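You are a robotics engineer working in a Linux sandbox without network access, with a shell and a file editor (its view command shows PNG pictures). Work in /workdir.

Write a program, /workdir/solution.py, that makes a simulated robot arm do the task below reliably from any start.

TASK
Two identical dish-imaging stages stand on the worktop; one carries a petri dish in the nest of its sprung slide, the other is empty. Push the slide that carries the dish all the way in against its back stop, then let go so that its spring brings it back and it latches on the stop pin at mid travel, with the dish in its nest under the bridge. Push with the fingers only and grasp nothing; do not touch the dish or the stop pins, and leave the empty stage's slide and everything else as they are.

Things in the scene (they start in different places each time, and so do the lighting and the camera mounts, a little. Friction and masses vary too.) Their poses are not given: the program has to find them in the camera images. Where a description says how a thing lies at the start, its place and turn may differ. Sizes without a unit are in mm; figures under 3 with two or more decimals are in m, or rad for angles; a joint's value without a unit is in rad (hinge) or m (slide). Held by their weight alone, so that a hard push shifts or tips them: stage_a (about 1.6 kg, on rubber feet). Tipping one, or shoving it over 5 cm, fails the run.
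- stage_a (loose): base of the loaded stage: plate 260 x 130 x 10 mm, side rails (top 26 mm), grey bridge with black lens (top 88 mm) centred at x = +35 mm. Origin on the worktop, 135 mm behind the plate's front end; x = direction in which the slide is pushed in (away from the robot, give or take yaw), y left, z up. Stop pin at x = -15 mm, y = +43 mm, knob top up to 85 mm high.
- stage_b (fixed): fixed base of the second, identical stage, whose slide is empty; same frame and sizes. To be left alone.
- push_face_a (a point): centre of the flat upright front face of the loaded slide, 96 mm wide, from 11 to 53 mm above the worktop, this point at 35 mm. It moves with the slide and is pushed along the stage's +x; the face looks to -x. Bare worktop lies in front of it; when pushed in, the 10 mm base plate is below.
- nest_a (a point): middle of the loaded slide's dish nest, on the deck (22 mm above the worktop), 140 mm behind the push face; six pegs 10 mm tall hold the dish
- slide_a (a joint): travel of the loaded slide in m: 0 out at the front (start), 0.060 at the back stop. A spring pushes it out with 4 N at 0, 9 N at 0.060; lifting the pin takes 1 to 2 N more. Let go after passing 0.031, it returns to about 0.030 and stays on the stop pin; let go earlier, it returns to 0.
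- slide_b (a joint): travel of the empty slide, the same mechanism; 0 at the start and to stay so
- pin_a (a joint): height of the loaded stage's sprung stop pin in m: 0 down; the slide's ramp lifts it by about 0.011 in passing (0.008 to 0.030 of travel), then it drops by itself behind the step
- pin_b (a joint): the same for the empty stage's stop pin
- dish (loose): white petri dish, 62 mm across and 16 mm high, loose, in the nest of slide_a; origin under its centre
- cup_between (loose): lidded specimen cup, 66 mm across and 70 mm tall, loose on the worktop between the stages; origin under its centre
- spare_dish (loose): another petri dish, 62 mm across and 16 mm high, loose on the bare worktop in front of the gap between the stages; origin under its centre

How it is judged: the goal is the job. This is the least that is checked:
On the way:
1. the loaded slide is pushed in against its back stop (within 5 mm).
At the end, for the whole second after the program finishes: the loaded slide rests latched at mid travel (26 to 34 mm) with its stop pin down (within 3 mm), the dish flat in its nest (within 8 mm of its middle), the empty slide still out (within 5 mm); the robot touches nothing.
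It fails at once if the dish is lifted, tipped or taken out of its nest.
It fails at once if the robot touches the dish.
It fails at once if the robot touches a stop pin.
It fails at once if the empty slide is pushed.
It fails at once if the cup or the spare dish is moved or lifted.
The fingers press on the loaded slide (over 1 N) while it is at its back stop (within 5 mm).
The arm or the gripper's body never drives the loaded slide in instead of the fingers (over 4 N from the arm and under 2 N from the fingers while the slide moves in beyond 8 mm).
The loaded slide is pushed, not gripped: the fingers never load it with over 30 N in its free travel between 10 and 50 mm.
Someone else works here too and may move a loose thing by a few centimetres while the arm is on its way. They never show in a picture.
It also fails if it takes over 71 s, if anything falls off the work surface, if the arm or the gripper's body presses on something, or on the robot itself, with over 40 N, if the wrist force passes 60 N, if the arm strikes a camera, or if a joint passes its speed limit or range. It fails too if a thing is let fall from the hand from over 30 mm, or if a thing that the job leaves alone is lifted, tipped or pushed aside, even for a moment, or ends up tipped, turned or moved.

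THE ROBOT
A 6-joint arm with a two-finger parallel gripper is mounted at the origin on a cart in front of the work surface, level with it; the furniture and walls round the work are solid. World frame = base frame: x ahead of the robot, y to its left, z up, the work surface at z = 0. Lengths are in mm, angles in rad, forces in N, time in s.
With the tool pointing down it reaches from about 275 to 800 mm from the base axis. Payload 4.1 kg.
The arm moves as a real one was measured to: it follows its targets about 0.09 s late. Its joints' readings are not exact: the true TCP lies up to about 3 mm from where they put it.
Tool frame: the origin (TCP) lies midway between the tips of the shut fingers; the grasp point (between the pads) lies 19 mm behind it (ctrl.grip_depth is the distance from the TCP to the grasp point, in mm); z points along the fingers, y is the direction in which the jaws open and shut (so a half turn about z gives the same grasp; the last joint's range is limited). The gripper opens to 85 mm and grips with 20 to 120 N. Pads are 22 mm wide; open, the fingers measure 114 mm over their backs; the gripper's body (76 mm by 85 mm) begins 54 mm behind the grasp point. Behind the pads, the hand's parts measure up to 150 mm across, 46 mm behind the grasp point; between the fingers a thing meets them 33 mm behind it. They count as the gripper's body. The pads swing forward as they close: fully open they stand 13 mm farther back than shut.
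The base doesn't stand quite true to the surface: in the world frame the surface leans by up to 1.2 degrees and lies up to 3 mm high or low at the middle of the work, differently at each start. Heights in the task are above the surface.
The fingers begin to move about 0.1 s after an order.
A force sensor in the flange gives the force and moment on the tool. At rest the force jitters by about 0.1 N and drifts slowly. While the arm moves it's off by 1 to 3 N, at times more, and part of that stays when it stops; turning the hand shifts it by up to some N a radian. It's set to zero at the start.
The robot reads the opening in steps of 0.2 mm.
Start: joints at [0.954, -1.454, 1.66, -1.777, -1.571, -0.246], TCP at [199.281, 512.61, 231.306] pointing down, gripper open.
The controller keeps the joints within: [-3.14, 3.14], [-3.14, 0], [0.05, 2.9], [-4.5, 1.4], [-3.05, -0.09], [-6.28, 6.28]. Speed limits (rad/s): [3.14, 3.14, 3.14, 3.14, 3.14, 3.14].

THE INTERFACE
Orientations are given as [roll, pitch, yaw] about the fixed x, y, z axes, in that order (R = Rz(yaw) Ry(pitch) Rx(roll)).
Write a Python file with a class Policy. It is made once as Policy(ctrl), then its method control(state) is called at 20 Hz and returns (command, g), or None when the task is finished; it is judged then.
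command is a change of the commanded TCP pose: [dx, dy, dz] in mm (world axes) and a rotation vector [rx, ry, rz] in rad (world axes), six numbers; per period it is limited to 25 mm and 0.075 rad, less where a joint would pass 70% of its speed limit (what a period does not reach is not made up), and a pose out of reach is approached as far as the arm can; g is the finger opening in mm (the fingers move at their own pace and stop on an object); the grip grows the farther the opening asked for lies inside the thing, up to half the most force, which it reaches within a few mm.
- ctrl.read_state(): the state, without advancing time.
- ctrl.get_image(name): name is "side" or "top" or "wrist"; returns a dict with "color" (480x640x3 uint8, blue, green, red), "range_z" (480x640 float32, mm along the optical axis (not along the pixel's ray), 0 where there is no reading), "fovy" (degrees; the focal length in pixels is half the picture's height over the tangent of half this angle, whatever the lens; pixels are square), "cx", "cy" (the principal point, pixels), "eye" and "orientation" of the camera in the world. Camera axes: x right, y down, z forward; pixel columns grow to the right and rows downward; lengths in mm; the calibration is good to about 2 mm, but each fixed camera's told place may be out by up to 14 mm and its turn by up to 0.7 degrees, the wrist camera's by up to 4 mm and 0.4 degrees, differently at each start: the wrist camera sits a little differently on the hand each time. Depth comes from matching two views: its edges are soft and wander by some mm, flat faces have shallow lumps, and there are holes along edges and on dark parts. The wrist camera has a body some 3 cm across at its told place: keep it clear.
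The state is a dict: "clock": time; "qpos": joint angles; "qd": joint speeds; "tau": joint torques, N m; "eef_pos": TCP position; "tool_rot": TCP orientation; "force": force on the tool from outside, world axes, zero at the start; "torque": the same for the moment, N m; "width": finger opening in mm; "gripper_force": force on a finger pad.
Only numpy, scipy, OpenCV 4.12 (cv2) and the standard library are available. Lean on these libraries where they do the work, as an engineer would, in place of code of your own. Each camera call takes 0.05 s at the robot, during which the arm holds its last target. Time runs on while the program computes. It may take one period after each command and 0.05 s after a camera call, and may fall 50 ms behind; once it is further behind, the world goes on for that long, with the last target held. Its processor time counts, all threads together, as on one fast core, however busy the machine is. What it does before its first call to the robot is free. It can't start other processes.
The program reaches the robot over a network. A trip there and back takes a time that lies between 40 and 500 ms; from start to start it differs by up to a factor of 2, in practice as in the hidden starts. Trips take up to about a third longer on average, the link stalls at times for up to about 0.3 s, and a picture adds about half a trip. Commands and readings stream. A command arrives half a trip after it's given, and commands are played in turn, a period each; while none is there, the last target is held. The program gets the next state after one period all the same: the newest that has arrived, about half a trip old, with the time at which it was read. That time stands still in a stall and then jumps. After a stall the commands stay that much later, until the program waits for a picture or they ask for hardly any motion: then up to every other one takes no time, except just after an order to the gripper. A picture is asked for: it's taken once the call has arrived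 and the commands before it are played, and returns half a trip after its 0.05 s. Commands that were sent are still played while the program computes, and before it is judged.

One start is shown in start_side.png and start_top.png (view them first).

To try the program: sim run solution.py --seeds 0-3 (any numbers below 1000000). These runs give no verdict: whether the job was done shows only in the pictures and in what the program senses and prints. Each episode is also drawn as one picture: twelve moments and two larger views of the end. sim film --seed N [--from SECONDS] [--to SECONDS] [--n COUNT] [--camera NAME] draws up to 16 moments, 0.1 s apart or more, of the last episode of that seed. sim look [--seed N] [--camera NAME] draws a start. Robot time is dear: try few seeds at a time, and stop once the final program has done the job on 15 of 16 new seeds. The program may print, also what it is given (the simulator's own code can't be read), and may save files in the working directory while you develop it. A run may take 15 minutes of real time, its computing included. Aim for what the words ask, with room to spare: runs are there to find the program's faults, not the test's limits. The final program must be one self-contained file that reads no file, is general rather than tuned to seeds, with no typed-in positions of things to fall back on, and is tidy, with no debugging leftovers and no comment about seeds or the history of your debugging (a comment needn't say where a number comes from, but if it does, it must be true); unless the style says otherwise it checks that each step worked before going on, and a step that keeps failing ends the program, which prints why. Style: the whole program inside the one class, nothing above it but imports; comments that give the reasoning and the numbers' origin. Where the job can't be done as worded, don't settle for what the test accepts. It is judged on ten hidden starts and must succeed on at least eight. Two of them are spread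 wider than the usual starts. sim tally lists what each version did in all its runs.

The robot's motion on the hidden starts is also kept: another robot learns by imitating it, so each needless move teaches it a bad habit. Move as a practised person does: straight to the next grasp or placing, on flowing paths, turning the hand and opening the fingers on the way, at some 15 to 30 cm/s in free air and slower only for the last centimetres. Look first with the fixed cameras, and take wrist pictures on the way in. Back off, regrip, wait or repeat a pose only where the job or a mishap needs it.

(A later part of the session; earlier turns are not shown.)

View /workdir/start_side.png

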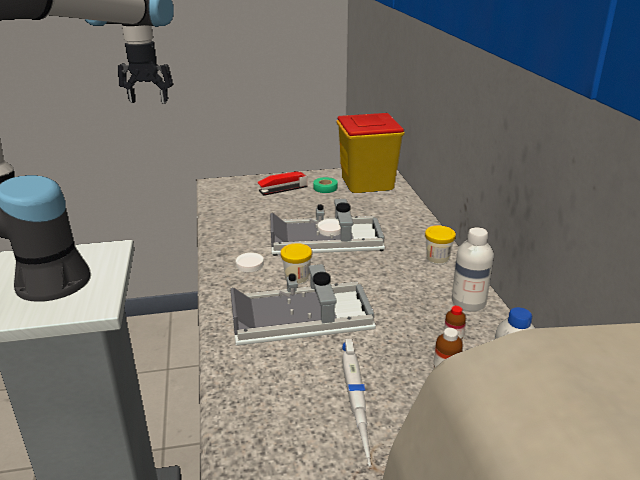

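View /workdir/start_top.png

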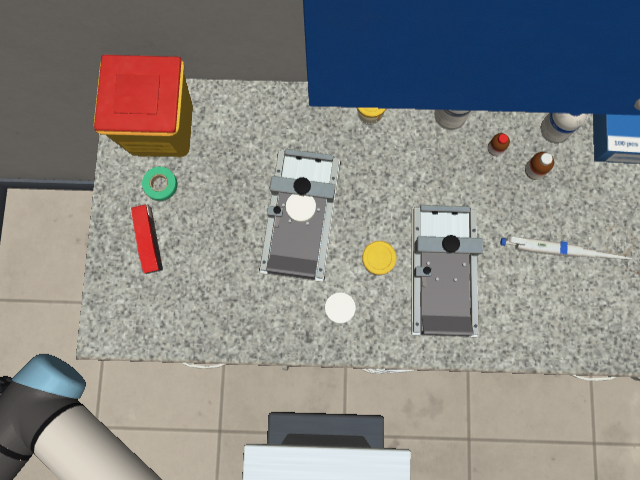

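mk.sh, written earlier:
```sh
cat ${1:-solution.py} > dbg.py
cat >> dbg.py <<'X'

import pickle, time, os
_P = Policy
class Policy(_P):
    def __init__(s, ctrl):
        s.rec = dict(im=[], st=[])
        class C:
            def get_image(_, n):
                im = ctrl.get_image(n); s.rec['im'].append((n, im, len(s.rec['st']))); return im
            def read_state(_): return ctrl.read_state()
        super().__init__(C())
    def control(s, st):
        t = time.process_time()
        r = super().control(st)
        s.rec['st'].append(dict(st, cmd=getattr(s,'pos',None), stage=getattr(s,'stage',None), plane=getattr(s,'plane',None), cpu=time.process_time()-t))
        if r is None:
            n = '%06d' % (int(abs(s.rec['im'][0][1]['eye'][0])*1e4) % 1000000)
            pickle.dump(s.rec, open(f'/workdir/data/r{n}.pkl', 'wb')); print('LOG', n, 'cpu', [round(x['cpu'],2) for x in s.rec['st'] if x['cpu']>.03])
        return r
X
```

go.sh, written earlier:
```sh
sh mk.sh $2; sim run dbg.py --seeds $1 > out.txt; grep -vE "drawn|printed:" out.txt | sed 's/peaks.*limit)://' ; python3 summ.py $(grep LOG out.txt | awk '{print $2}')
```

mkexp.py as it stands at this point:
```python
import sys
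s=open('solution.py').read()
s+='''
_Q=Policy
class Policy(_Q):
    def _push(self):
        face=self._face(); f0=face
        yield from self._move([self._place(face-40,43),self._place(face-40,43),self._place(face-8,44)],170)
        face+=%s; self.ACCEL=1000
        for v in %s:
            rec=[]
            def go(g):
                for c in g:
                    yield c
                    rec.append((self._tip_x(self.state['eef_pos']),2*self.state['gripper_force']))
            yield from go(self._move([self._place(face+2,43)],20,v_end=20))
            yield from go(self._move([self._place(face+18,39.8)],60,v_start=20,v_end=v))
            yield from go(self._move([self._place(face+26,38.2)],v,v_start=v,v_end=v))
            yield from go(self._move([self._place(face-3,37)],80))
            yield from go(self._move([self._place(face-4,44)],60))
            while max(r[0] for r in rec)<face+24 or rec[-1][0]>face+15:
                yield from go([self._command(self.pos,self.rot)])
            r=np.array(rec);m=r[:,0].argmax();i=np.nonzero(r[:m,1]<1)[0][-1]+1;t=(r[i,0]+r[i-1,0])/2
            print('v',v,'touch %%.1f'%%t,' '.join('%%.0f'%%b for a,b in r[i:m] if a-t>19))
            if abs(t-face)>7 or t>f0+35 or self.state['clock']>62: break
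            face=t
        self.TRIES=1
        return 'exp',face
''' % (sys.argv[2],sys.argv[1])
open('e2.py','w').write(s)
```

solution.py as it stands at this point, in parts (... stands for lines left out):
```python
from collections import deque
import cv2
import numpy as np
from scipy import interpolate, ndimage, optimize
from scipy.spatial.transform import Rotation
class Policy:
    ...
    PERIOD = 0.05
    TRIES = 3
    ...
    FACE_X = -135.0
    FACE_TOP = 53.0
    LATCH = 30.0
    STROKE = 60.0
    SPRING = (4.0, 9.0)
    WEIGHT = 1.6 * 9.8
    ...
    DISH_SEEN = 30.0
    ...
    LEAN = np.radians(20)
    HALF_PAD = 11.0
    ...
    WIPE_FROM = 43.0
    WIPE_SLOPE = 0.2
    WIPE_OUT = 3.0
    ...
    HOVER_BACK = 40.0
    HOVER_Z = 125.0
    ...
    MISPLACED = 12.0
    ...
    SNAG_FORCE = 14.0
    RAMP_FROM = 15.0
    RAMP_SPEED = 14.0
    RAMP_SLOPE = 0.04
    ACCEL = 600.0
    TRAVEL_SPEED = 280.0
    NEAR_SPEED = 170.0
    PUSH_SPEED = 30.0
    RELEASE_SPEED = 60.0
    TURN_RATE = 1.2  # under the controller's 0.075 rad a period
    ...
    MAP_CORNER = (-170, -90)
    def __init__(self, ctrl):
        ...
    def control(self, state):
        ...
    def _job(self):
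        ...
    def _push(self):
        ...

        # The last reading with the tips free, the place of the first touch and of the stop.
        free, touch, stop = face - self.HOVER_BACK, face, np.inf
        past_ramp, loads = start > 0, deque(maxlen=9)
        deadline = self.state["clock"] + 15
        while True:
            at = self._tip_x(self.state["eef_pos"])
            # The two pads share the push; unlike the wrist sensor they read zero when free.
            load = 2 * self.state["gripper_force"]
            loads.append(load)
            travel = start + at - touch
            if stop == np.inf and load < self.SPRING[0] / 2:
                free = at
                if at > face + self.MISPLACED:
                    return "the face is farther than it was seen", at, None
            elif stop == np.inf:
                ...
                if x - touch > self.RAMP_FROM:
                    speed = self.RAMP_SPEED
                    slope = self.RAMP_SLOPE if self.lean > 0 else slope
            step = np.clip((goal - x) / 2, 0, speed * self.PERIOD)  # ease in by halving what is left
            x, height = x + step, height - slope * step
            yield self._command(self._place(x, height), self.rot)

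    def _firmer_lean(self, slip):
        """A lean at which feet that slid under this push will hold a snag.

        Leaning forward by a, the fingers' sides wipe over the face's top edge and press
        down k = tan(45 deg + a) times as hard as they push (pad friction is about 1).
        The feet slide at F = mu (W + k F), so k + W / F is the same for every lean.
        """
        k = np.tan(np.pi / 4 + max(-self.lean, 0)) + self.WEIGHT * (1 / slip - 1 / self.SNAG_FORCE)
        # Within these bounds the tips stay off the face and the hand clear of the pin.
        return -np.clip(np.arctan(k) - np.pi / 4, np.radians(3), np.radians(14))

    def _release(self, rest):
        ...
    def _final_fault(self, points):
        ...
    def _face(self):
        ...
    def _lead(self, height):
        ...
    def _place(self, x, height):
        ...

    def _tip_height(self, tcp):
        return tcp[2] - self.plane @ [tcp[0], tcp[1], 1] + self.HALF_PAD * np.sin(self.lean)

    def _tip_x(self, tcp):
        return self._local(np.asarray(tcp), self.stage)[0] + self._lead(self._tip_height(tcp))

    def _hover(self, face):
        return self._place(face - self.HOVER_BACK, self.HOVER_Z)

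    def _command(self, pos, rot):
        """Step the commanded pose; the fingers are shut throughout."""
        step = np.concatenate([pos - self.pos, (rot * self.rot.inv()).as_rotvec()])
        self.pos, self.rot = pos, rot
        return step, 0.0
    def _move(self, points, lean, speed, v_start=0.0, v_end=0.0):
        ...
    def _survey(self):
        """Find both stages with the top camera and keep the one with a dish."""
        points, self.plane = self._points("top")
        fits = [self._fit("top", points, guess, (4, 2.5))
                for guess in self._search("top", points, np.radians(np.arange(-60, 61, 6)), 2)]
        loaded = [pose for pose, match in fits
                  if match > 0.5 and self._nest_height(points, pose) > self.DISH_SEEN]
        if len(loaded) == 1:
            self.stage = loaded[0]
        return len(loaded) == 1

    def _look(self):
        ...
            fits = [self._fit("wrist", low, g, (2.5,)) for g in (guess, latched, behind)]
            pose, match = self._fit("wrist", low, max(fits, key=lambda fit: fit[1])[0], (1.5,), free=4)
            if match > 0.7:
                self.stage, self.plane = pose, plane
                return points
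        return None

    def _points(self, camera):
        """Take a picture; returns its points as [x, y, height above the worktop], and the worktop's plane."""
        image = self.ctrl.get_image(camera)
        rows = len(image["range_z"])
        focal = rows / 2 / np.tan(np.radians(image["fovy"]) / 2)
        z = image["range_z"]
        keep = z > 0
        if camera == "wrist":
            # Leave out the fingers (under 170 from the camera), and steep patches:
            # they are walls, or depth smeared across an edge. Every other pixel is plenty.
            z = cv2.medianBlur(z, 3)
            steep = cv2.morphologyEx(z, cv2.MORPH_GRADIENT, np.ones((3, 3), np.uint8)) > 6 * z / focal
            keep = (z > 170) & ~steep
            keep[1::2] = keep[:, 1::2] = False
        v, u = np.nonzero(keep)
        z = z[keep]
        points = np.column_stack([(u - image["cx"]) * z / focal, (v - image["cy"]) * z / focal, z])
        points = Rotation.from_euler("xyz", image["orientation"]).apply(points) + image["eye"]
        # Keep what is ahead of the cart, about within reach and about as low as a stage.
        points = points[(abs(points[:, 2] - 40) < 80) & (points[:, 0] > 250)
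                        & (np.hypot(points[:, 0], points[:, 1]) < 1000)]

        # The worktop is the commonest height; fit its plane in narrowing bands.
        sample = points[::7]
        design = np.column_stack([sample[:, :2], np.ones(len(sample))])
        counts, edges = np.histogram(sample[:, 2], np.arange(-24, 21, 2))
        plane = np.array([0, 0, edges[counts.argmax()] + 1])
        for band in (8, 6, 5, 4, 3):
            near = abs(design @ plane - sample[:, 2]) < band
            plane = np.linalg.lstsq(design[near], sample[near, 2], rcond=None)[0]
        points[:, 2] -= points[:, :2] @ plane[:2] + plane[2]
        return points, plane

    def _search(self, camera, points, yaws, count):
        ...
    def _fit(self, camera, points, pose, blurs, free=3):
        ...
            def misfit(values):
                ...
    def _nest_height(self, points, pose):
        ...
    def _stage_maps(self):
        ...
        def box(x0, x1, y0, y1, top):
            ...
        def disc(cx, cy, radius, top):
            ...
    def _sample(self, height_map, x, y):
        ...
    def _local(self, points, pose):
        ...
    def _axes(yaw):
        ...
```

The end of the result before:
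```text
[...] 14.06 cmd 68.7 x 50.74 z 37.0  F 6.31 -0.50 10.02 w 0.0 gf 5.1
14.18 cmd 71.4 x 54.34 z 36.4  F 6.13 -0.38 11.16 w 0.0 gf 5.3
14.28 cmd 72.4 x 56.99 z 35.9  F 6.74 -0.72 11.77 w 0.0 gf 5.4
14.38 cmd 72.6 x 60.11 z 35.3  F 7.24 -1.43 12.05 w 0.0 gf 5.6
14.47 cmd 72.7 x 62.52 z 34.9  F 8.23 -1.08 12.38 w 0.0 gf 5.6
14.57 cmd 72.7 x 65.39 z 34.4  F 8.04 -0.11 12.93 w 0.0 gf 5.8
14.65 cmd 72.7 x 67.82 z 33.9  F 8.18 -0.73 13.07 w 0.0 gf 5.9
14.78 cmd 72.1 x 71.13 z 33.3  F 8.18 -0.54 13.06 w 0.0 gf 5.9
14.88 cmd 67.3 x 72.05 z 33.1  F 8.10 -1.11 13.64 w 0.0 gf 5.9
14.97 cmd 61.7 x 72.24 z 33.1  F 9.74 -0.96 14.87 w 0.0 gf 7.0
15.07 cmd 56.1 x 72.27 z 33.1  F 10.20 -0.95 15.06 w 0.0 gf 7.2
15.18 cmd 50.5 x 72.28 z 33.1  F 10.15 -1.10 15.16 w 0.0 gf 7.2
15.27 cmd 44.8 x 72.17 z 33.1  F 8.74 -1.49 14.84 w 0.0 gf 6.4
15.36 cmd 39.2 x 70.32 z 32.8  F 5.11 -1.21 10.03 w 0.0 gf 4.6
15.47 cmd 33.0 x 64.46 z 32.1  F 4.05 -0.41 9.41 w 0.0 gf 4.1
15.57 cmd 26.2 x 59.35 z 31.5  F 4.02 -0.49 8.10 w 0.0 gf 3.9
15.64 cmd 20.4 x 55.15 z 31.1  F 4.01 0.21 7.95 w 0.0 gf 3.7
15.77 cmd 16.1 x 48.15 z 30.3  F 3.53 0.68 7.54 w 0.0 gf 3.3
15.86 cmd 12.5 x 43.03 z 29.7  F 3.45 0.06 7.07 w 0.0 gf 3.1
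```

```bash
cd /workdir; python3 - <<'E'
s=open('solution.py').read()
def rep(a,b):
    global s
    assert s.count(a)==1,a
    s=s.replace(a,b)
rep('''            # The two pads share the push; unlike the wrist sensor they read zero when free.
            load = 2 * self.state["gripper_force"]
''','''            load = self._load()
''')
rep('''    def _firmer_lean(''','''    def _load(self):
        """The push along the stage, from the pads: unlike the wrist sensor they read zero when free."""
        # Two pads share it. Leaning forward turns their normal force, and the equal
        # friction force that goes with it, away from the stage's axis.
        forward = max(-self.lean, 0)
        return 2 * self.state["gripper_force"] * (np.cos(forward) - np.sin(forward))

    def _firmer_lean(''')
open('solution.py','w').write(s)
open('f_firm.py','w').write(s+'''
_Q=Policy
class Policy(_Q):
    def _push(self):
        self.lean=-np.radians(14)
        return (yield from super()._push())
''')
E
sim run solution.py --seeds 101; sim run f_firm.py --seeds 101,108,114,100 | grep -v printed; sim film --seed 114 --from 5 --to 11 --n 8 --camera side
```

```text
seed 101: ran (18.65 s, 0.07 s of it while the program computed)
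  peaks (forces smoothed over 0.04 s; joint_speed as a share of its limit): {'wrist_N': 21.2, 'joint_speed': 0.28}
  printed:
    Push 1 given up: the slide caught on the pin and drags the stage.
    Done: slide latched at 29.4 mm, stage shifted 14.6 mm.
seed 101 drawn, picture: /workdir/pics/film_57_101.png
1 run
seed 101: ran (14.44 s, 0.07 s of it while the program computed)
  peaks (forces smoothed over 0.04 s; joint_speed as a share of its limit): {'wrist_N': 26.68, 'joint_speed': 0.3}
    Done: slide latched at 29.3 mm, stage shifted 3.1 mm.
seed 108: ran (12.59 s, 0.09 s of it while the program computed)
  peaks (forces smoothed over 0.04 s; joint_speed as a share of its limit): {'wrist_N': 27.95, 'joint_speed': 0.34}
    Done: slide latched at 29.3 mm, stage shifted 0.6 mm.
seed 114: ran (12.03 s, 0.05 s of it while the program computed)
  peaks (forces smoothed over 0.04 s; joint_speed as a share of its limit): {'wrist_N': 23.09, 'joint_speed': 0.45}
    Done: slide latched at 29.5 mm, stage shifted 0.5 mm.
seed 100: ran (11.38 s, 0.09 s of it while the program computed)
  peaks (forces smoothed over 0.04 s; joint_speed as a share of its limit): {'wrist_N': 28.2, 'joint_speed': 0.28}
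    Done: slide latched at 29.3 mm, stage shifted 0.3 mm.
seed 100 drawn, picture: /workdir/pics/film_61_100.png
seed 101 drawn, picture: /workdir/pics/film_61_101.png
seed 108 drawn, picture: /workdir/pics/film_61_108.png
seed 114 drawn, picture: /workdir/pics/film_61_114.png
4 run
picture: /workdir/pics/part_1_114.png
```

View /workdir/pics/film_61_114.png

```bash
cd /workdir; sed -n 1,245p solution.py
```

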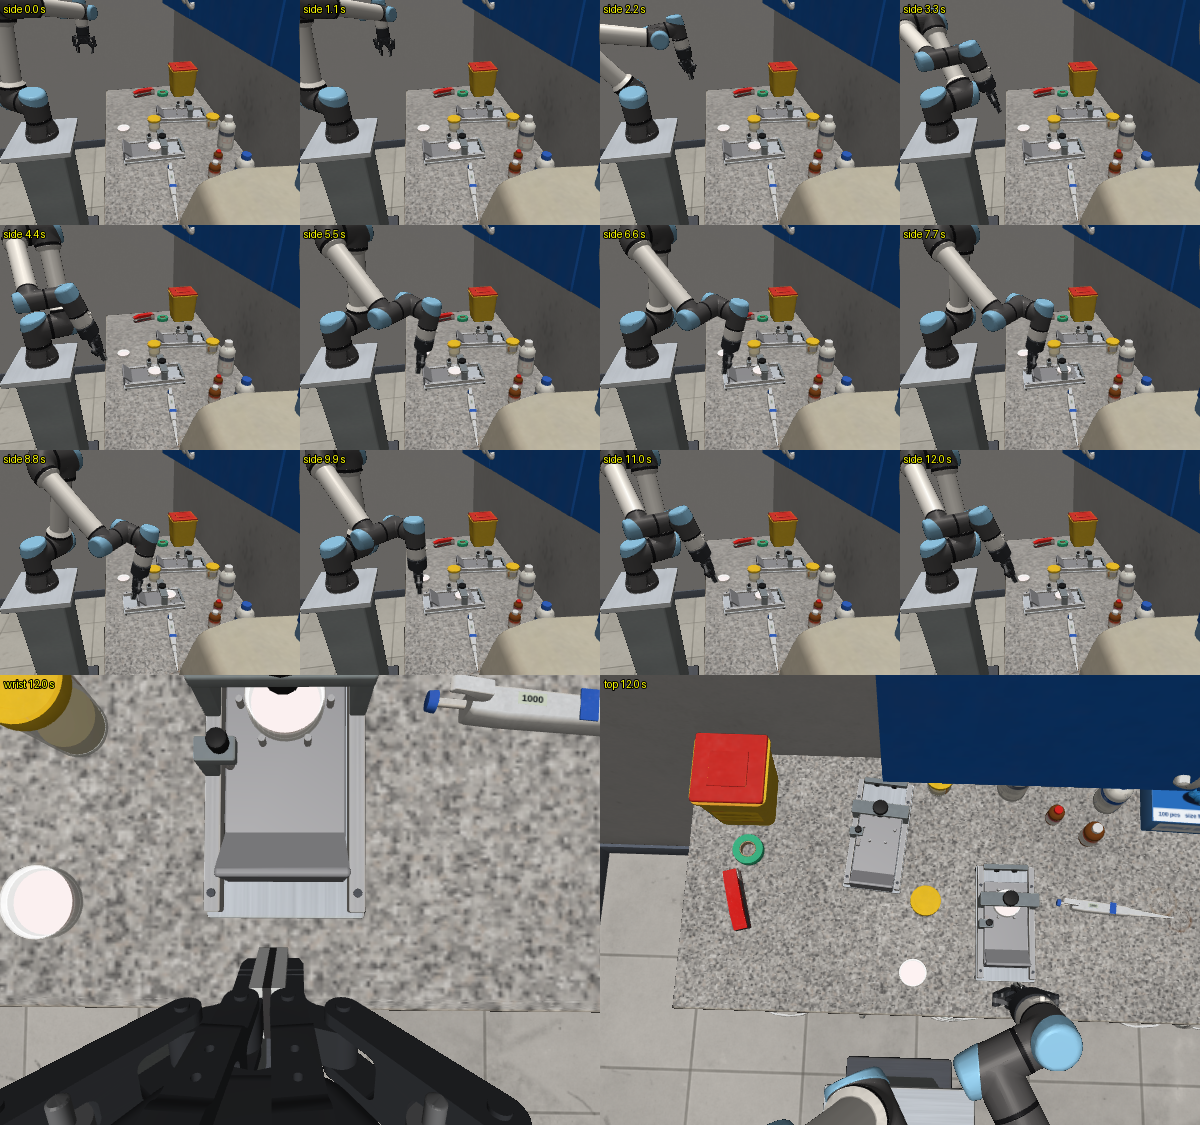

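```text
from collections import deque

import cv2
import numpy as np
from scipy import interpolate, ndimage, optimize
from scipy.spatial.transform import Rotation


class Policy:
    """Push the loaded stage's slide to its back stop and let it latch.

    The top camera finds both stages and tells which one holds the dish. A wrist
    picture on the way in fixes that stage's pose. The shut fingertips then push the
    slide until they feel the back stop, follow it out on to the pin and rise, and a
    last wrist picture checks the result.

    Units are mm, N, s and rad. Stage coordinates are those of the task: x along the
    push, heights above the worktop. A stage pose is [x, y, yaw, slide travel].
    """

    PERIOD = 0.05
    TRIES = 3

    # From the task: the face at rest (140 ahead of the nest, which is under the
    # bridge at x = 35 when latched) and its top, the two travels, the spring's end
    # forces and the stage's weight.
    FACE_X = -135.0
    FACE_TOP = 53.0
    LATCH = 30.0
    STROKE = 60.0
    SPRING = (4.0, 9.0)
    WEIGHT = 1.6 * 9.8
    # The dish's top is at 22 + 16, the bare deck at 22: halfway tells them apart.
    DISH_SEEN = 30.0

    # The hand leans back, so that only the tips meet the face and the gripper's body
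    # stays away from the pin. Their front edge is half a 22 mm pad from the TCP.
    LEAN = np.radians(20)
    HALF_PAD = 11.0

    # Under a level push the stage's feet can give way at about 9 N, no more than the
    # spring needs. So the tips wipe down the face as they push: their friction presses
    # the stage on to its feet about as hard as they push, and these then hold 10 to
    # 22 N (measured). The wipe, from 43 to about 28 high, stays inside the face (11 to 53).
    WIPE_FROM = 43.0
    WIPE_SLOPE = 0.2
    WIPE_OUT = 3.0

    # Wrist pictures are taken from here: clear of the 88 mm lenses, and far enough
    # ahead of the face to come down safely if the stage is nudged meanwhile.
    HOVER_BACK = 40.0
    HOVER_Z = 125.0

    # The face is felt within 6 mm of where it is seen; twice that means it was moved.
    MISPLACED = 12.0

    # The pin can snag near the top of its ramp, at about 21 mm of travel. Taken slowly,
    # a snag frees itself within a few mm if the feet hold about 14 N, and a flatter wipe
    # there keeps its force well under the 30 N allowed. The slow stretch starts early
    # because the first touch may not have been reported by then.
    SNAG_FORCE = 14.0
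    RAMP_FROM = 15.0
    RAMP_SPEED = 14.0
    RAMP_SLOPE = 0.04

    ACCEL = 600.0
    TRAVEL_SPEED = 280.0
    NEAR_SPEED = 170.0
    PUSH_SPEED = 30.0
    RELEASE_SPEED = 60.0
    TURN_RATE = 1.2  # under the controller's 0.075 rad a period

    # The height maps of the stage have 1 mm cells; this is the corner of cell (0, 0).
    MAP_CORNER = (-170, -90)

    def __init__(self, ctrl):
        self.ctrl = ctrl
        self.maps = self._stage_maps()
        self.state = None
        self.pos = self.rot = None  # commanded TCP pose
        self.stage = None           # pose of the loaded stage
        self.plane = None           # worktop: z = plane . [x, y, 1]
        self.lean = self.LEAN       # of the hand while it pushes
        self.steps = self._job()

    def control(self, state):
        self.state = state
        return next(self.steps, None)

    # ------------------------------------------------------------------ the job

    def _job(self):
        self.pos = np.array(self.state["eef_pos"], float)
        self.rot = Rotation.from_euler("xyz", self.state["tool_rot"])
        if not any(self._survey() for _ in range(self.TRIES)):
            print("Stopped: the top camera does not show exactly one stage with a dish.")
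            return
        yield from self._move([self._hover(self._face())], self.LEAN, self.TRAVEL_SPEED)

        pushes, stop_felt, origin = 0, False, None
        while True:
            points = self._look()
            if points is None:
                print("Stopped: the wrist camera cannot find the loaded stage.")
                return
            if origin is None:
                origin = self.stage[:2].copy()
            shift = np.linalg.norm(self.stage[:2] - origin)
            if stop_felt and abs(self.stage[3] - self.LATCH) < 4:
                fault = self._final_fault(points)
                print(f"Stopped: {fault}." if fault else
                      f"Done: slide latched at {self.stage[3]:.1f} mm, stage shifted {shift:.1f} mm.")
                return
            if pushes == self.TRIES:
                print(f"Stopped: after {pushes} pushes the slide is at {self.stage[3]:.0f} mm "
                      f"and the back stop was {'' if stop_felt else 'not '}felt.")
                return
            pushes += 1
            fault, rest, slip = yield from self._push()
            stop_felt = fault is None
            if fault:
                print(f"Push {pushes} given up: {fault}.")
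            yield from self._release(rest)
            if slip:
                self.lean = self._firmer_lean(slip)

    def _push(self):
        """Come down and push to the back stop.

        Returns what went wrong (or None), the x at which the face should come to rest,
        and the push under which the stage slid (or None).
        """
        face = self._face()
        start = self.LATCH if self.stage[3] > self.LATCH / 2 else 0.0  # its two rest places
        zero = np.array(self.state["force"])  # turning the hand has shifted the sensor

        # Slow from 7 mm ahead of the face: camera and arm may be out by 4 and 3 mm.
        x, height = face - 7, self.WIPE_FROM
        corner = self._place(face - self.HOVER_BACK, height + 5)
        path = [corner, corner, self._place(x, height)]
        for command in self._move(path, self.lean, self.NEAR_SPEED, v_end=self.PUSH_SPEED):
            yield command
            if np.linalg.norm(self.state["force"] - zero) > 12:
                return "the hand met something on the way down", self._tip_x(self.pos), None

        # The last reading with the tips free, the place of the first touch and of the stop.
        free, touch, stop = face - self.HOVER_BACK, face, np.inf
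        past_ramp, loads = start > 0, deque(maxlen=9)
        deadline = self.state["clock"] + 15
        while True:
            at = self._tip_x(self.state["eef_pos"])
            load = self._load()
            loads.append(load)
            travel = start + at - touch
            if stop == np.inf and load < self.SPRING[0] / 2:
                free = at
                if at > face + self.MISPLACED:
                    return "the face is farther than it was seen", at, None
            elif stop == np.inf:
                # Readings come too late to halt on, and the stop is hard (about 15 N/mm),
                # so its place is worked out from the first touch, which lies between the
                # last two readings; after a gap in them, err early. Aim just into the stop.
                touch = min((free + at) / 2, free + 1)
                stop = touch + self.STROKE - start + 0.7
                if at < face - self.MISPLACED:
                    return "the face is nearer than it was seen", touch, None
            elif not past_ramp:
                # Once the pin is up (25 mm) only the spring's 6 to 7 N is left. If the load
                # stays higher, the slide is caught and it is the stage that is moving.
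                past_ramp = travel > 25 and load < 8
                if not past_ramp and travel > self.LATCH + 1:
                    return "the slide caught on the pin and drags the stage", touch, np.median(loads)
            elif travel > self.STROKE - 1.5 and load > self.SPRING[1] + 1:
                return None, at - (self.STROKE - self.LATCH), None
            elif travel > self.STROKE + 10:
                return "the stage slides before the back stop is felt", touch, np.median(loads)
            if np.linalg.norm(self.state["force"] - zero) > 40 or self.state["clock"] > deadline:
                return "the slide is blocked", min(free, face), None

            speed, slope = self.PUSH_SPEED, self.WIPE_SLOPE
            if past_ramp:
                # If the stop is not there yet, feel on with the target just ahead of the
                # latest reading: that bounds the force however slow the link is.
                goal = max(stop, at + 1.5)
            else:
                goal = touch + self.LATCH + 5  # bounds the drag until the ramp is known to be passed
                if x - touch > self.RAMP_FROM:
                    speed = self.RAMP_SPEED
                    slope = self.RAMP_SLOPE if self.lean > 0 else slope
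            step = np.clip((goal - x) / 2, 0, speed * self.PERIOD)  # ease in by halving what is left
            x, height = x + step, height - slope * step
            yield self._command(self._place(x, height), self.rot)

    def _load(self):
        """The push along the stage, from the pads: unlike the wrist sensor they read zero when free."""
        # Two pads share it. Leaning forward turns their normal force, and the equal
        # friction force that goes with it, away from the stage's axis.
        forward = max(-self.lean, 0)
        return 2 * self.state["gripper_force"] * (np.cos(forward) - np.sin(forward))

    def _firmer_lean(self, slip):
        """A lean at which feet that slid under this push will hold a snag.

        Leaning forward by a, the fingers' sides wipe over the face's top edge and press
        down k = tan(45 deg + a) times as hard as they push (pad friction is about 1).
        The feet slide at F = mu (W + k F), so k + W / F is the same for every lean.
        """
        k = np.tan(np.pi / 4 + max(-self.lean, 0)) + self.WEIGHT * (1 / slip - 1 / self.SNAG_FORCE)
        # Within these bounds the tips stay off the face and the hand clear of the pin.
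        return -np.clip(np.arctan(k) - np.pi / 4, np.radians(3), np.radians(14))

    def _release(self, rest):
        """Let the slide follow the fingers out to x = rest, so the dish is not jolted, then rise."""
        if self._tip_x(self.pos) <= rest:
            yield from self._move([self._hover(rest)], self.LEAN, self.NEAR_SPEED)
            return
        # Still wiping down a little: rising here would lift the stage off its feet.
        height, speed = self._tip_height(self.pos) - self.WIPE_OUT, self.RELEASE_SPEED
        yield from self._move([self._place(rest - 4, height)], self.lean, speed, v_end=speed)
        yield from self._move([self._place(rest - 20, height), self._hover(rest)],
                              self.LEAN, self.NEAR_SPEED, v_start=speed)

    def _final_fault(self, points):
        """What is wrong with the latched stage in these points, if anything."""
        if not self._nest_height(points, self.stage) > self.DISH_SEEN:
            return "the dish is not seen in its nest"
        x, y = self._local(points, self.stage)
        knob = points[np.hypot(x + 15, y - 43) < 6, 2]
        # The knob's top measures 69 when down, and the ramp lifts it by 11.
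        if len(knob) and np.percentile(knob, 80) > 75:
            return "the stop pin has not dropped"
        return None

    # ------------------------------------------------------------------- motion

    def _face(self):
        return self.FACE_X + self.stage[3]

    def _lead(self, height):
        """How far ahead of the TCP the fingers meet the face when their front edge is this high."""
        overhang = max(self.FACE_TOP - height, 0) * max(np.tan(-self.lean), 0)
        return self.HALF_PAD * np.cos(self.lean) + overhang

    def _place(self, x, height):
        """TCP position on the stage's axis for a face at x, with the tips' front edge this high."""
```

```bash
cd /workdir; for s in $(seq 200 247); do sim look --seed $s --camera top; done | awk '{print $2}' > looks.txt; python3 -c "
import cv2,numpy as np
im=[cv2.resize(cv2.imread(l.strip())[60:400,100:560],None,fx=.54,fy=.54,interpolation=cv2.INTER_AREA) for l in open('looks.txt')]
for i,x in enumerate(im): cv2.putText(x,str(200+i),(2,178),0,.5,(0,0,255),2)
cv2.imwrite('m.png',np.vstack([np.hstack(im[i:i+8]) for i in range(0,48,8)]))"
cat > ik.py <<'E'
import numpy as np
from scipy.optimize import least_squares
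from scipy.spatial.transform import Rotation as R
d=[162.5,0,0,133.3,99.7,99.6];a=[0,-425,-392.2,0,0,0];al=[np.pi/2,0,0,np.pi/2,-np.pi/2,0]
def fk(q,L):
    T=np.diag([-1.,-1,1,1])
    for i in range(6):
        c,s,ca,sa=np.cos(q[i]),np.sin(q[i]),np.cos(al[i]),np.sin(al[i])
        T=T@np.array([[c,-s*ca,s*sa,a[i]*c],[s,c*ca,-c*sa,a[i]*s],[0,sa,ca,d[i]],[0,0,0,1]])
    return T[:3,3]+T[:3,2]*L,T[:3,:3]
q0=np.array([0.954,-1.454,1.66,-1.777,-1.571,-0.246]);p,Rm=fk(q0,0);L=p[2]-231.3;print(p,L)
off=Rm.T@R.from_euler('xyz',[np.pi,0,1.2]).as_matrix()
def ik(p,Rt,q):
    f=lambda q:np.r_[fk(q,L)[0]-p,200*R.from_matrix(fk(q,L)[1]@off@Rt.T).as_rotvec()]
    r=least_squares(f,q);return r.x,r.cost
for ox,oy,yaw in [(600,-150,0),(500,-150,0),(500,-80,0),(480,-80,0),(480,-250,-.6),(480,-100,.6),(480,100,0),(480,100,.6),(480,100,-.6)]:
  for lean in (20,10):
    ax=np.array([np.cos(yaw),np.sin(yaw)]);h=np.r_[np.array([ox,oy])-185*ax,121];p0=np.array([199.3,512.6,231.3])
    r0=R.from_euler('xyz',[np.pi,0,1.2]);r1=R.from_euler('xyz',[np.pi,-np.radians(lean),yaw]);rv=(r1*r0.inv()).as_rotvec()
    q=q0;Q=[];n=30
    for t in np.linspace(0,1,n+1): q,c=ik(p0+(h-p0)*t,(R.from_rotvec(rv*t)*r0).as_matrix(),q);Q.append(q)
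    v=abs(np.diff(Q,axis=0)).max()/(np.linalg.norm(h-p0)/n/280)/3.14
    ql,c=ik(np.r_[h[:2]+10*ax,42],r1.as_matrix(),q)
    print(ox,oy,yaw,lean,'r %.0f speed %.2f'%(np.hypot(*h[:2]),v),q.round(2),ql.round(2),round(c,2))
E
python3 ik.py
```

View /workdir/m.png

```text
[199.66824883 512.00475233 404.80182263] 173.50182263377656
600 -150 0 20 r 441 speed 0.31 [-0.82 -1.78  2.39 -2.42 -1.32 -0.79] [-0.8  -1.56  2.48 -2.75 -1.32 -0.77] 0.0
600 -150 0 10 r 441 speed 0.28 [-0.73 -1.71  2.26 -2.26 -1.45 -0.72] [-0.71 -1.52  2.35 -2.53 -1.46 -0.7 ] 0.0
500 -150 0 20 r 349 speed 0.44 [-1.12 -2.13  2.55 -2.16 -1.26 -1.09] [-1.08 -1.87  2.69 -2.56 -1.26 -1.05] 0.0
500 -150 0 10 r 349 speed 0.37 [-0.96 -2.    2.45 -2.12 -1.43 -0.95] [-0.93 -1.79  2.57 -2.46 -1.43 -0.92] 0.0
500 -80 0 20 r 325 speed 0.43 [-0.95 -2.27  2.61 -2.12 -1.29 -0.92] [-0.91 -1.99  2.76 -2.57 -1.3  -0.88] 0.0
500 -80 0 10 r 325 speed 0.36 [-0.79 -2.1   2.5  -2.09 -1.45 -0.78] [-0.76 -1.88  2.63 -2.46 -1.45 -0.75] 0.0
480 -80 0 20 r 306 speed 0.47 [-1.04 -2.38  2.63 -2.   -1.27 -1.01] [-0.99 -2.11  2.8  -2.45 -1.28 -0.96] 0.0
480 -80 0 10 r 306 speed 0.39 [-0.85 -2.19  2.53 -2.03 -1.44 -0.84] [-0.82 -1.96  2.67 -2.41 -1.44 -0.81] 0.0
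480 -250 -0.6 20 r 358 speed 0.37 [-0.88 -2.08  2.58 -2.41 -1.48 -0.26] [-0.87 -1.78  2.7  -2.83 -1.48 -0.25] 0.0
480 -250 -0.6 10 r 358 speed 0.34 [-0.83 -1.97  2.45 -2.22 -1.53 -0.23] [-0.82 -1.74  2.56 -2.56 -1.53 -0.22] 0.0
480 -100 0.6 20 r 386 speed 0.43 [-1.18 -1.83  2.33 -1.99 -1.23 -1.79] [-1.15 -1.66  2.46 -2.3  -1.23 -1.76] 0.0
480 -100 0.6 10 r 386 speed 0.37 [-1.05 -1.81  2.3  -2.05 -1.4  -1.65] [-1.02 -1.65  2.42 -2.34 -1.4  -1.62] 0.0
480 100 0 20 r 311 speed 0.39 [-0.17 -2.29  2.65 -2.28 -1.51 -0.16] [-0.16 -1.98  2.8  -2.74 -1.52 -0.15] 0.0
480 100 0 10 r 311 speed 0.33 [-0.14 -2.14  2.53 -2.13 -1.55 -0.14] [-0.13 -1.91  2.67 -2.5  -1.55 -0.13] 0.0
480 100 0.6 20 r 327 speed 0.41 [-0.77 -2.19  2.55 -2.   -1.23 -1.36] [-0.73 -1.96  2.7  -2.41 -1.23 -1.31] 0.0
480 100 0.6 10 r 327 speed 0.34 [-0.59 -2.07  2.47 -2.04 -1.41 -1.18] [-0.55 -1.86  2.61 -2.39 -1.41 -1.14] 0.0
480 100 -0.6 20 r 386 speed 0.35 [ 0.42 -1.78  2.38 -2.35 -1.87  0.99] [ 0.39 -1.58  2.49 -2.67 -1.86  0.96] 0.0
480 100 -0.6 10 r 386 speed 0.34 [ 0.31 -1.79  2.32 -2.21 -1.71  0.9 ] [ 0.28 -1.61  2.44 -2.5  -1.71  0.88] 0.0
```

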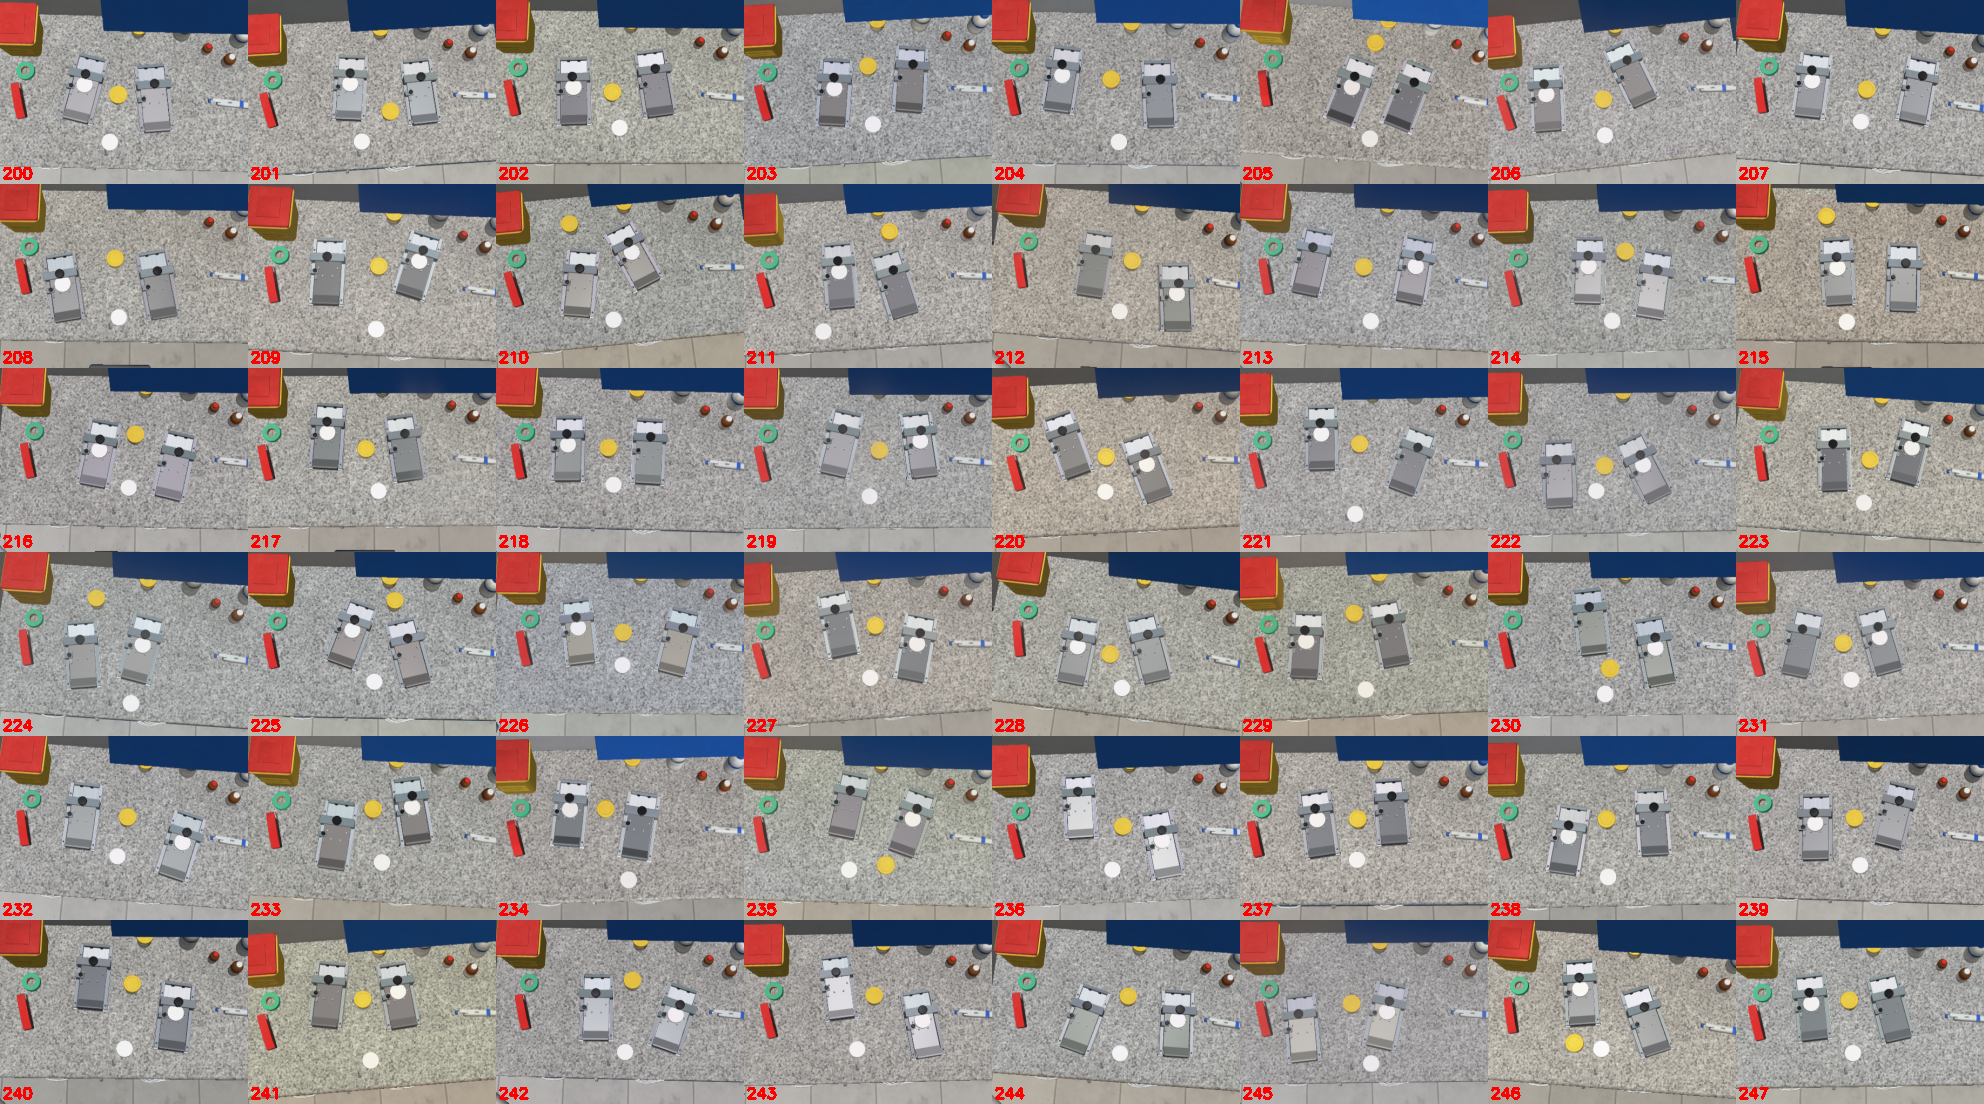

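```bash
cd /workdir; python3 - <<'E'
s=open('solution.py').read()
def rep(a,b):
    global s
    assert s.count(a)==1,a
    s=s.replace(a,b)
rep('''    # Wrist pictures are taken from here: clear of the 88 mm lenses, and far enough
    # ahead of the face to come down safely if the stage is nudged meanwhile.
    HOVER_BACK = 40.0
    HOVER_Z = 125.0
''','''    # Wrist pictures are taken from this height, clear of the 88 mm lenses. The hand comes
    # down ahead of the face: by the larger gap if there is room, in case the stage is
    # nudged meanwhile, and at least by the smaller, which covers the errors in seeing it.
    HOVER_Z = 125.0
    GAP = (10.0, 40.0)
''')
rep('''        self.steps = self._job()
''','''        self.room = np.inf          # free worktop ahead of the face
        self.steps = self._job()
''')
rep('''            pushes += 1
''','''            self._note_room(points)
            # The fingers are 22 thick, and reach 10 farther back at the cup's rim when they lean.
            if self.room < self.GAP[0] + 25:
                print(f"Stopped: something stands {self.room:.0f} mm ahead of the slide; the fingers do not fit.")
                return
            if self.room < self.GAP[0] + 50:
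                self.lean = min(self.lean, np.radians(5))
            pushes += 1
''')
rep('''        corner = self._place(face - self.HOVER_BACK, height + 5)
        path = [corner, corner, self._place(x, height)]
''','''        down = face - self._gap()
        path = [self._place(down, height + 25), self._place(down, height + 3), self._place(x, height)]
''')
rep("free, touch, stop = face - self.HOVER_BACK, face","free, touch, stop = down, face")
rep('''                    speed = self.RAMP_SPEED
                    slope = self.RAMP_SLOPE if self.lean > 0 else slope
''','''                    # Only fingers that lean back keep pressing down under a flat wipe.
                    speed = self.RAMP_SPEED
                    slope = self.RAMP_SLOPE if self.lean == self.LEAN else slope
''')
rep("self._place(rest - 20, height), self._hover(rest)]","self._place(rest - self._gap() / 2, height), self._hover(rest)]")
rep('''    def _hover(self, face):
        return self._place(face - self.HOVER_BACK, self.HOVER_Z)
''','''    def _gap(self):
        """How far ahead of the face to come down, leaving 50 mm for the leaning fingers and a margin."""
        return np.clip(self.room - 50, *self.GAP)

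    def _hover(self, face):
        return self._place(face - self._gap(), self.HOVER_Z)
''')
rep('''            self.stage = loaded[0]
''','''            self.stage = loaded[0]
            self._note_room(points)
''')
rep('''    def _points(self''','''    def _note_room(self, points):
        """Note the nearest thing in the fingers' lane that is too tall to pass over (the cup is, a dish is not)."""
        x, y = self._local(points, self.stage)
        ahead = self.FACE_X - x
        # The first 12 mm hold the face's own soft edge; a few stray points do not count.
        tall = np.sort(ahead[(ahead > 12) & (abs(y) < 35) & (points[:, 2] > 30)])
        if len(tall) > 10:
            self.room = min(self.room, tall[10])

    def _points(self''')
rep("# The fingers are 22 thick, and reach 10 farther back at the cup's rim when they lean.","# The pads are 22 wide; in a tight spot they go in nearly upright.")
open('solution.py','w').write(s)
s=open('mk.sh').read()
s=s.replace("        if r is None:\n","        if r is None:\n            s.rec['top2']=s.ctrl.get_image('top'); s.rec['im'].pop(); print('room',round(s.room),'lean',round(np.degrees(s.lean)),'stage',s.stage[:2].round(),'elbow',round(max(x['qpos'][2] for x in s.rec['st']),2))\n")
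open('mk.sh','w').write(s)
E
sh go.sh 246,235,212,236,210,205
```

```text
seed 246: ran (12.77 s, 0.14 s of it while the program computed)
   {'wrist_N': 29.66, 'joint_speed': 0.2}
    Done: slide latched at 29.2 mm, stage shifted 0.4 mm.
    room 35 lean 5 stage [659. 123.] elbow 2.23
    LOG 062695 cpu [0.13, 0.09, 0.07]
seed 235: ran (6.09 s, 0.08 s of it while the program computed)
   {'wrist_N': 1.71, 'joint_speed': 0.25}
    Stopped: something stands 31 mm ahead of the slide; the fingers do not fit.
    room 31 lean 20 stage [ 613. -188.] elbow 2.36
    LOG 961196 cpu [0.13, 0.07]
seed 212: stopped at 14.05 s: the program stopped with an error, or used up its computing time (14.05 s, 0.07 s of it while the program computed)
   {'wrist_N': 20.87, 'joint_speed': 0.46}
    Traceback (most recent call last):
      File "/workdir/dbg.py", line 470, in control
        s.rec['top2']=s.ctrl.get_image('top'); s.rec['im'].pop(); print('room',round(s.room),'lean',round(np.degrees(s.lean)),'stage',s.stage[:2].round(),'elbow',round(max(x['qpos'][2] for x in s.rec['st']),2))
                                                                               ~~~~~^^^^^^^^
    OverflowError: cannot convert float infinity to integer
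    Done: slide latched at 29.3 mm, stage shifted 0.9 mm.
seed 236: stopped at 14.08 s: the program stopped with an error, or used up its computing time (14.08 s, 0.12 s of it while the program computed)
   {'wrist_N': 22.75, 'joint_speed': 0.41}
    Traceback (most recent call last):
      File "/workdir/dbg.py", line 470, in control
        s.rec['top2']=s.ctrl.get_image('top'); s.rec['im'].pop(); print('room',round(s.room),'lean',round(np.degrees(s.lean)),'stage',s.stage[:2].round(),'elbow',round(max(x['qpos'][2] for x in s.rec['st']),2))
                                                                               ~~~~~^^^^^^^^
    OverflowError: cannot convert float infinity to integer
    Done: slide latched at 29.7 mm, stage shifted 1.8 mm.
seed 210: stopped at 14.52 s: the program stopped with an error, or used up its computing time (14.52 s, 0.1 s of it while the program computed)
   {'wrist_N': 16.39, 'joint_speed': 0.29}
    Traceback (most recent call last):
      File "/workdir/dbg.py", line 470, in control
        s.rec['top2']=s.ctrl.get_image('top'); s.rec['im'].pop(); print('room',round(s.room),'lean',round(np.degrees(s.lean)),'stage',s.stage[:2].round(),'elbow',round(max(x['qpos'][2] for x in s.rec['st']),2))
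                                                                               ~~~~~^^^^^^^^
    OverflowError: cannot convert float infinity to integer
    Done: slide latched at 29.3 mm, stage shifted 4.1 mm.
seed 205: stopped at 10.27 s: the program stopped with an error, or used up its computing time (10.27 s, 0.07 s of it while the program computed)
   {'wrist_N': 21.03, 'joint_speed': 0.24}
    Traceback (most recent call last):
      File "/workdir/dbg.py", line 470, in control
        s.rec['top2']=s.ctrl.get_image('top'); s.rec['im'].pop(); print('room',round(s.room),'lean',round(np.degrees(s.lean)),'stage',s.stage[:2].round(),'elbow',round(max(x['qpos'][2] for x in s.rec['st']),2))
                                                                               ~~~~~^^^^^^^^
    OverflowError: cannot convert float infinity to integer
    Done: slide latched at 29.4 mm, stage shifted 1.2 mm.
6 run
062695 top-wrist [-14.   1.] 1.4deg trav0 -0.3 touch -2.2..-0.6 xmax-touch 60.4 ramp 20.8 |29.5| end 19.7 dwell 0.8 dyaw -0.1
Traceback (most recent call last):
  File "/workdir/summ.py", line 10, in <module>
    F=np.array([s['force'] for s in S]);F=F-F[0];fx=-F@ax;fz=F[:,2]
                                            ~^^^
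IndexError: index 0 is out of bounds for axis 0 with size 0
```

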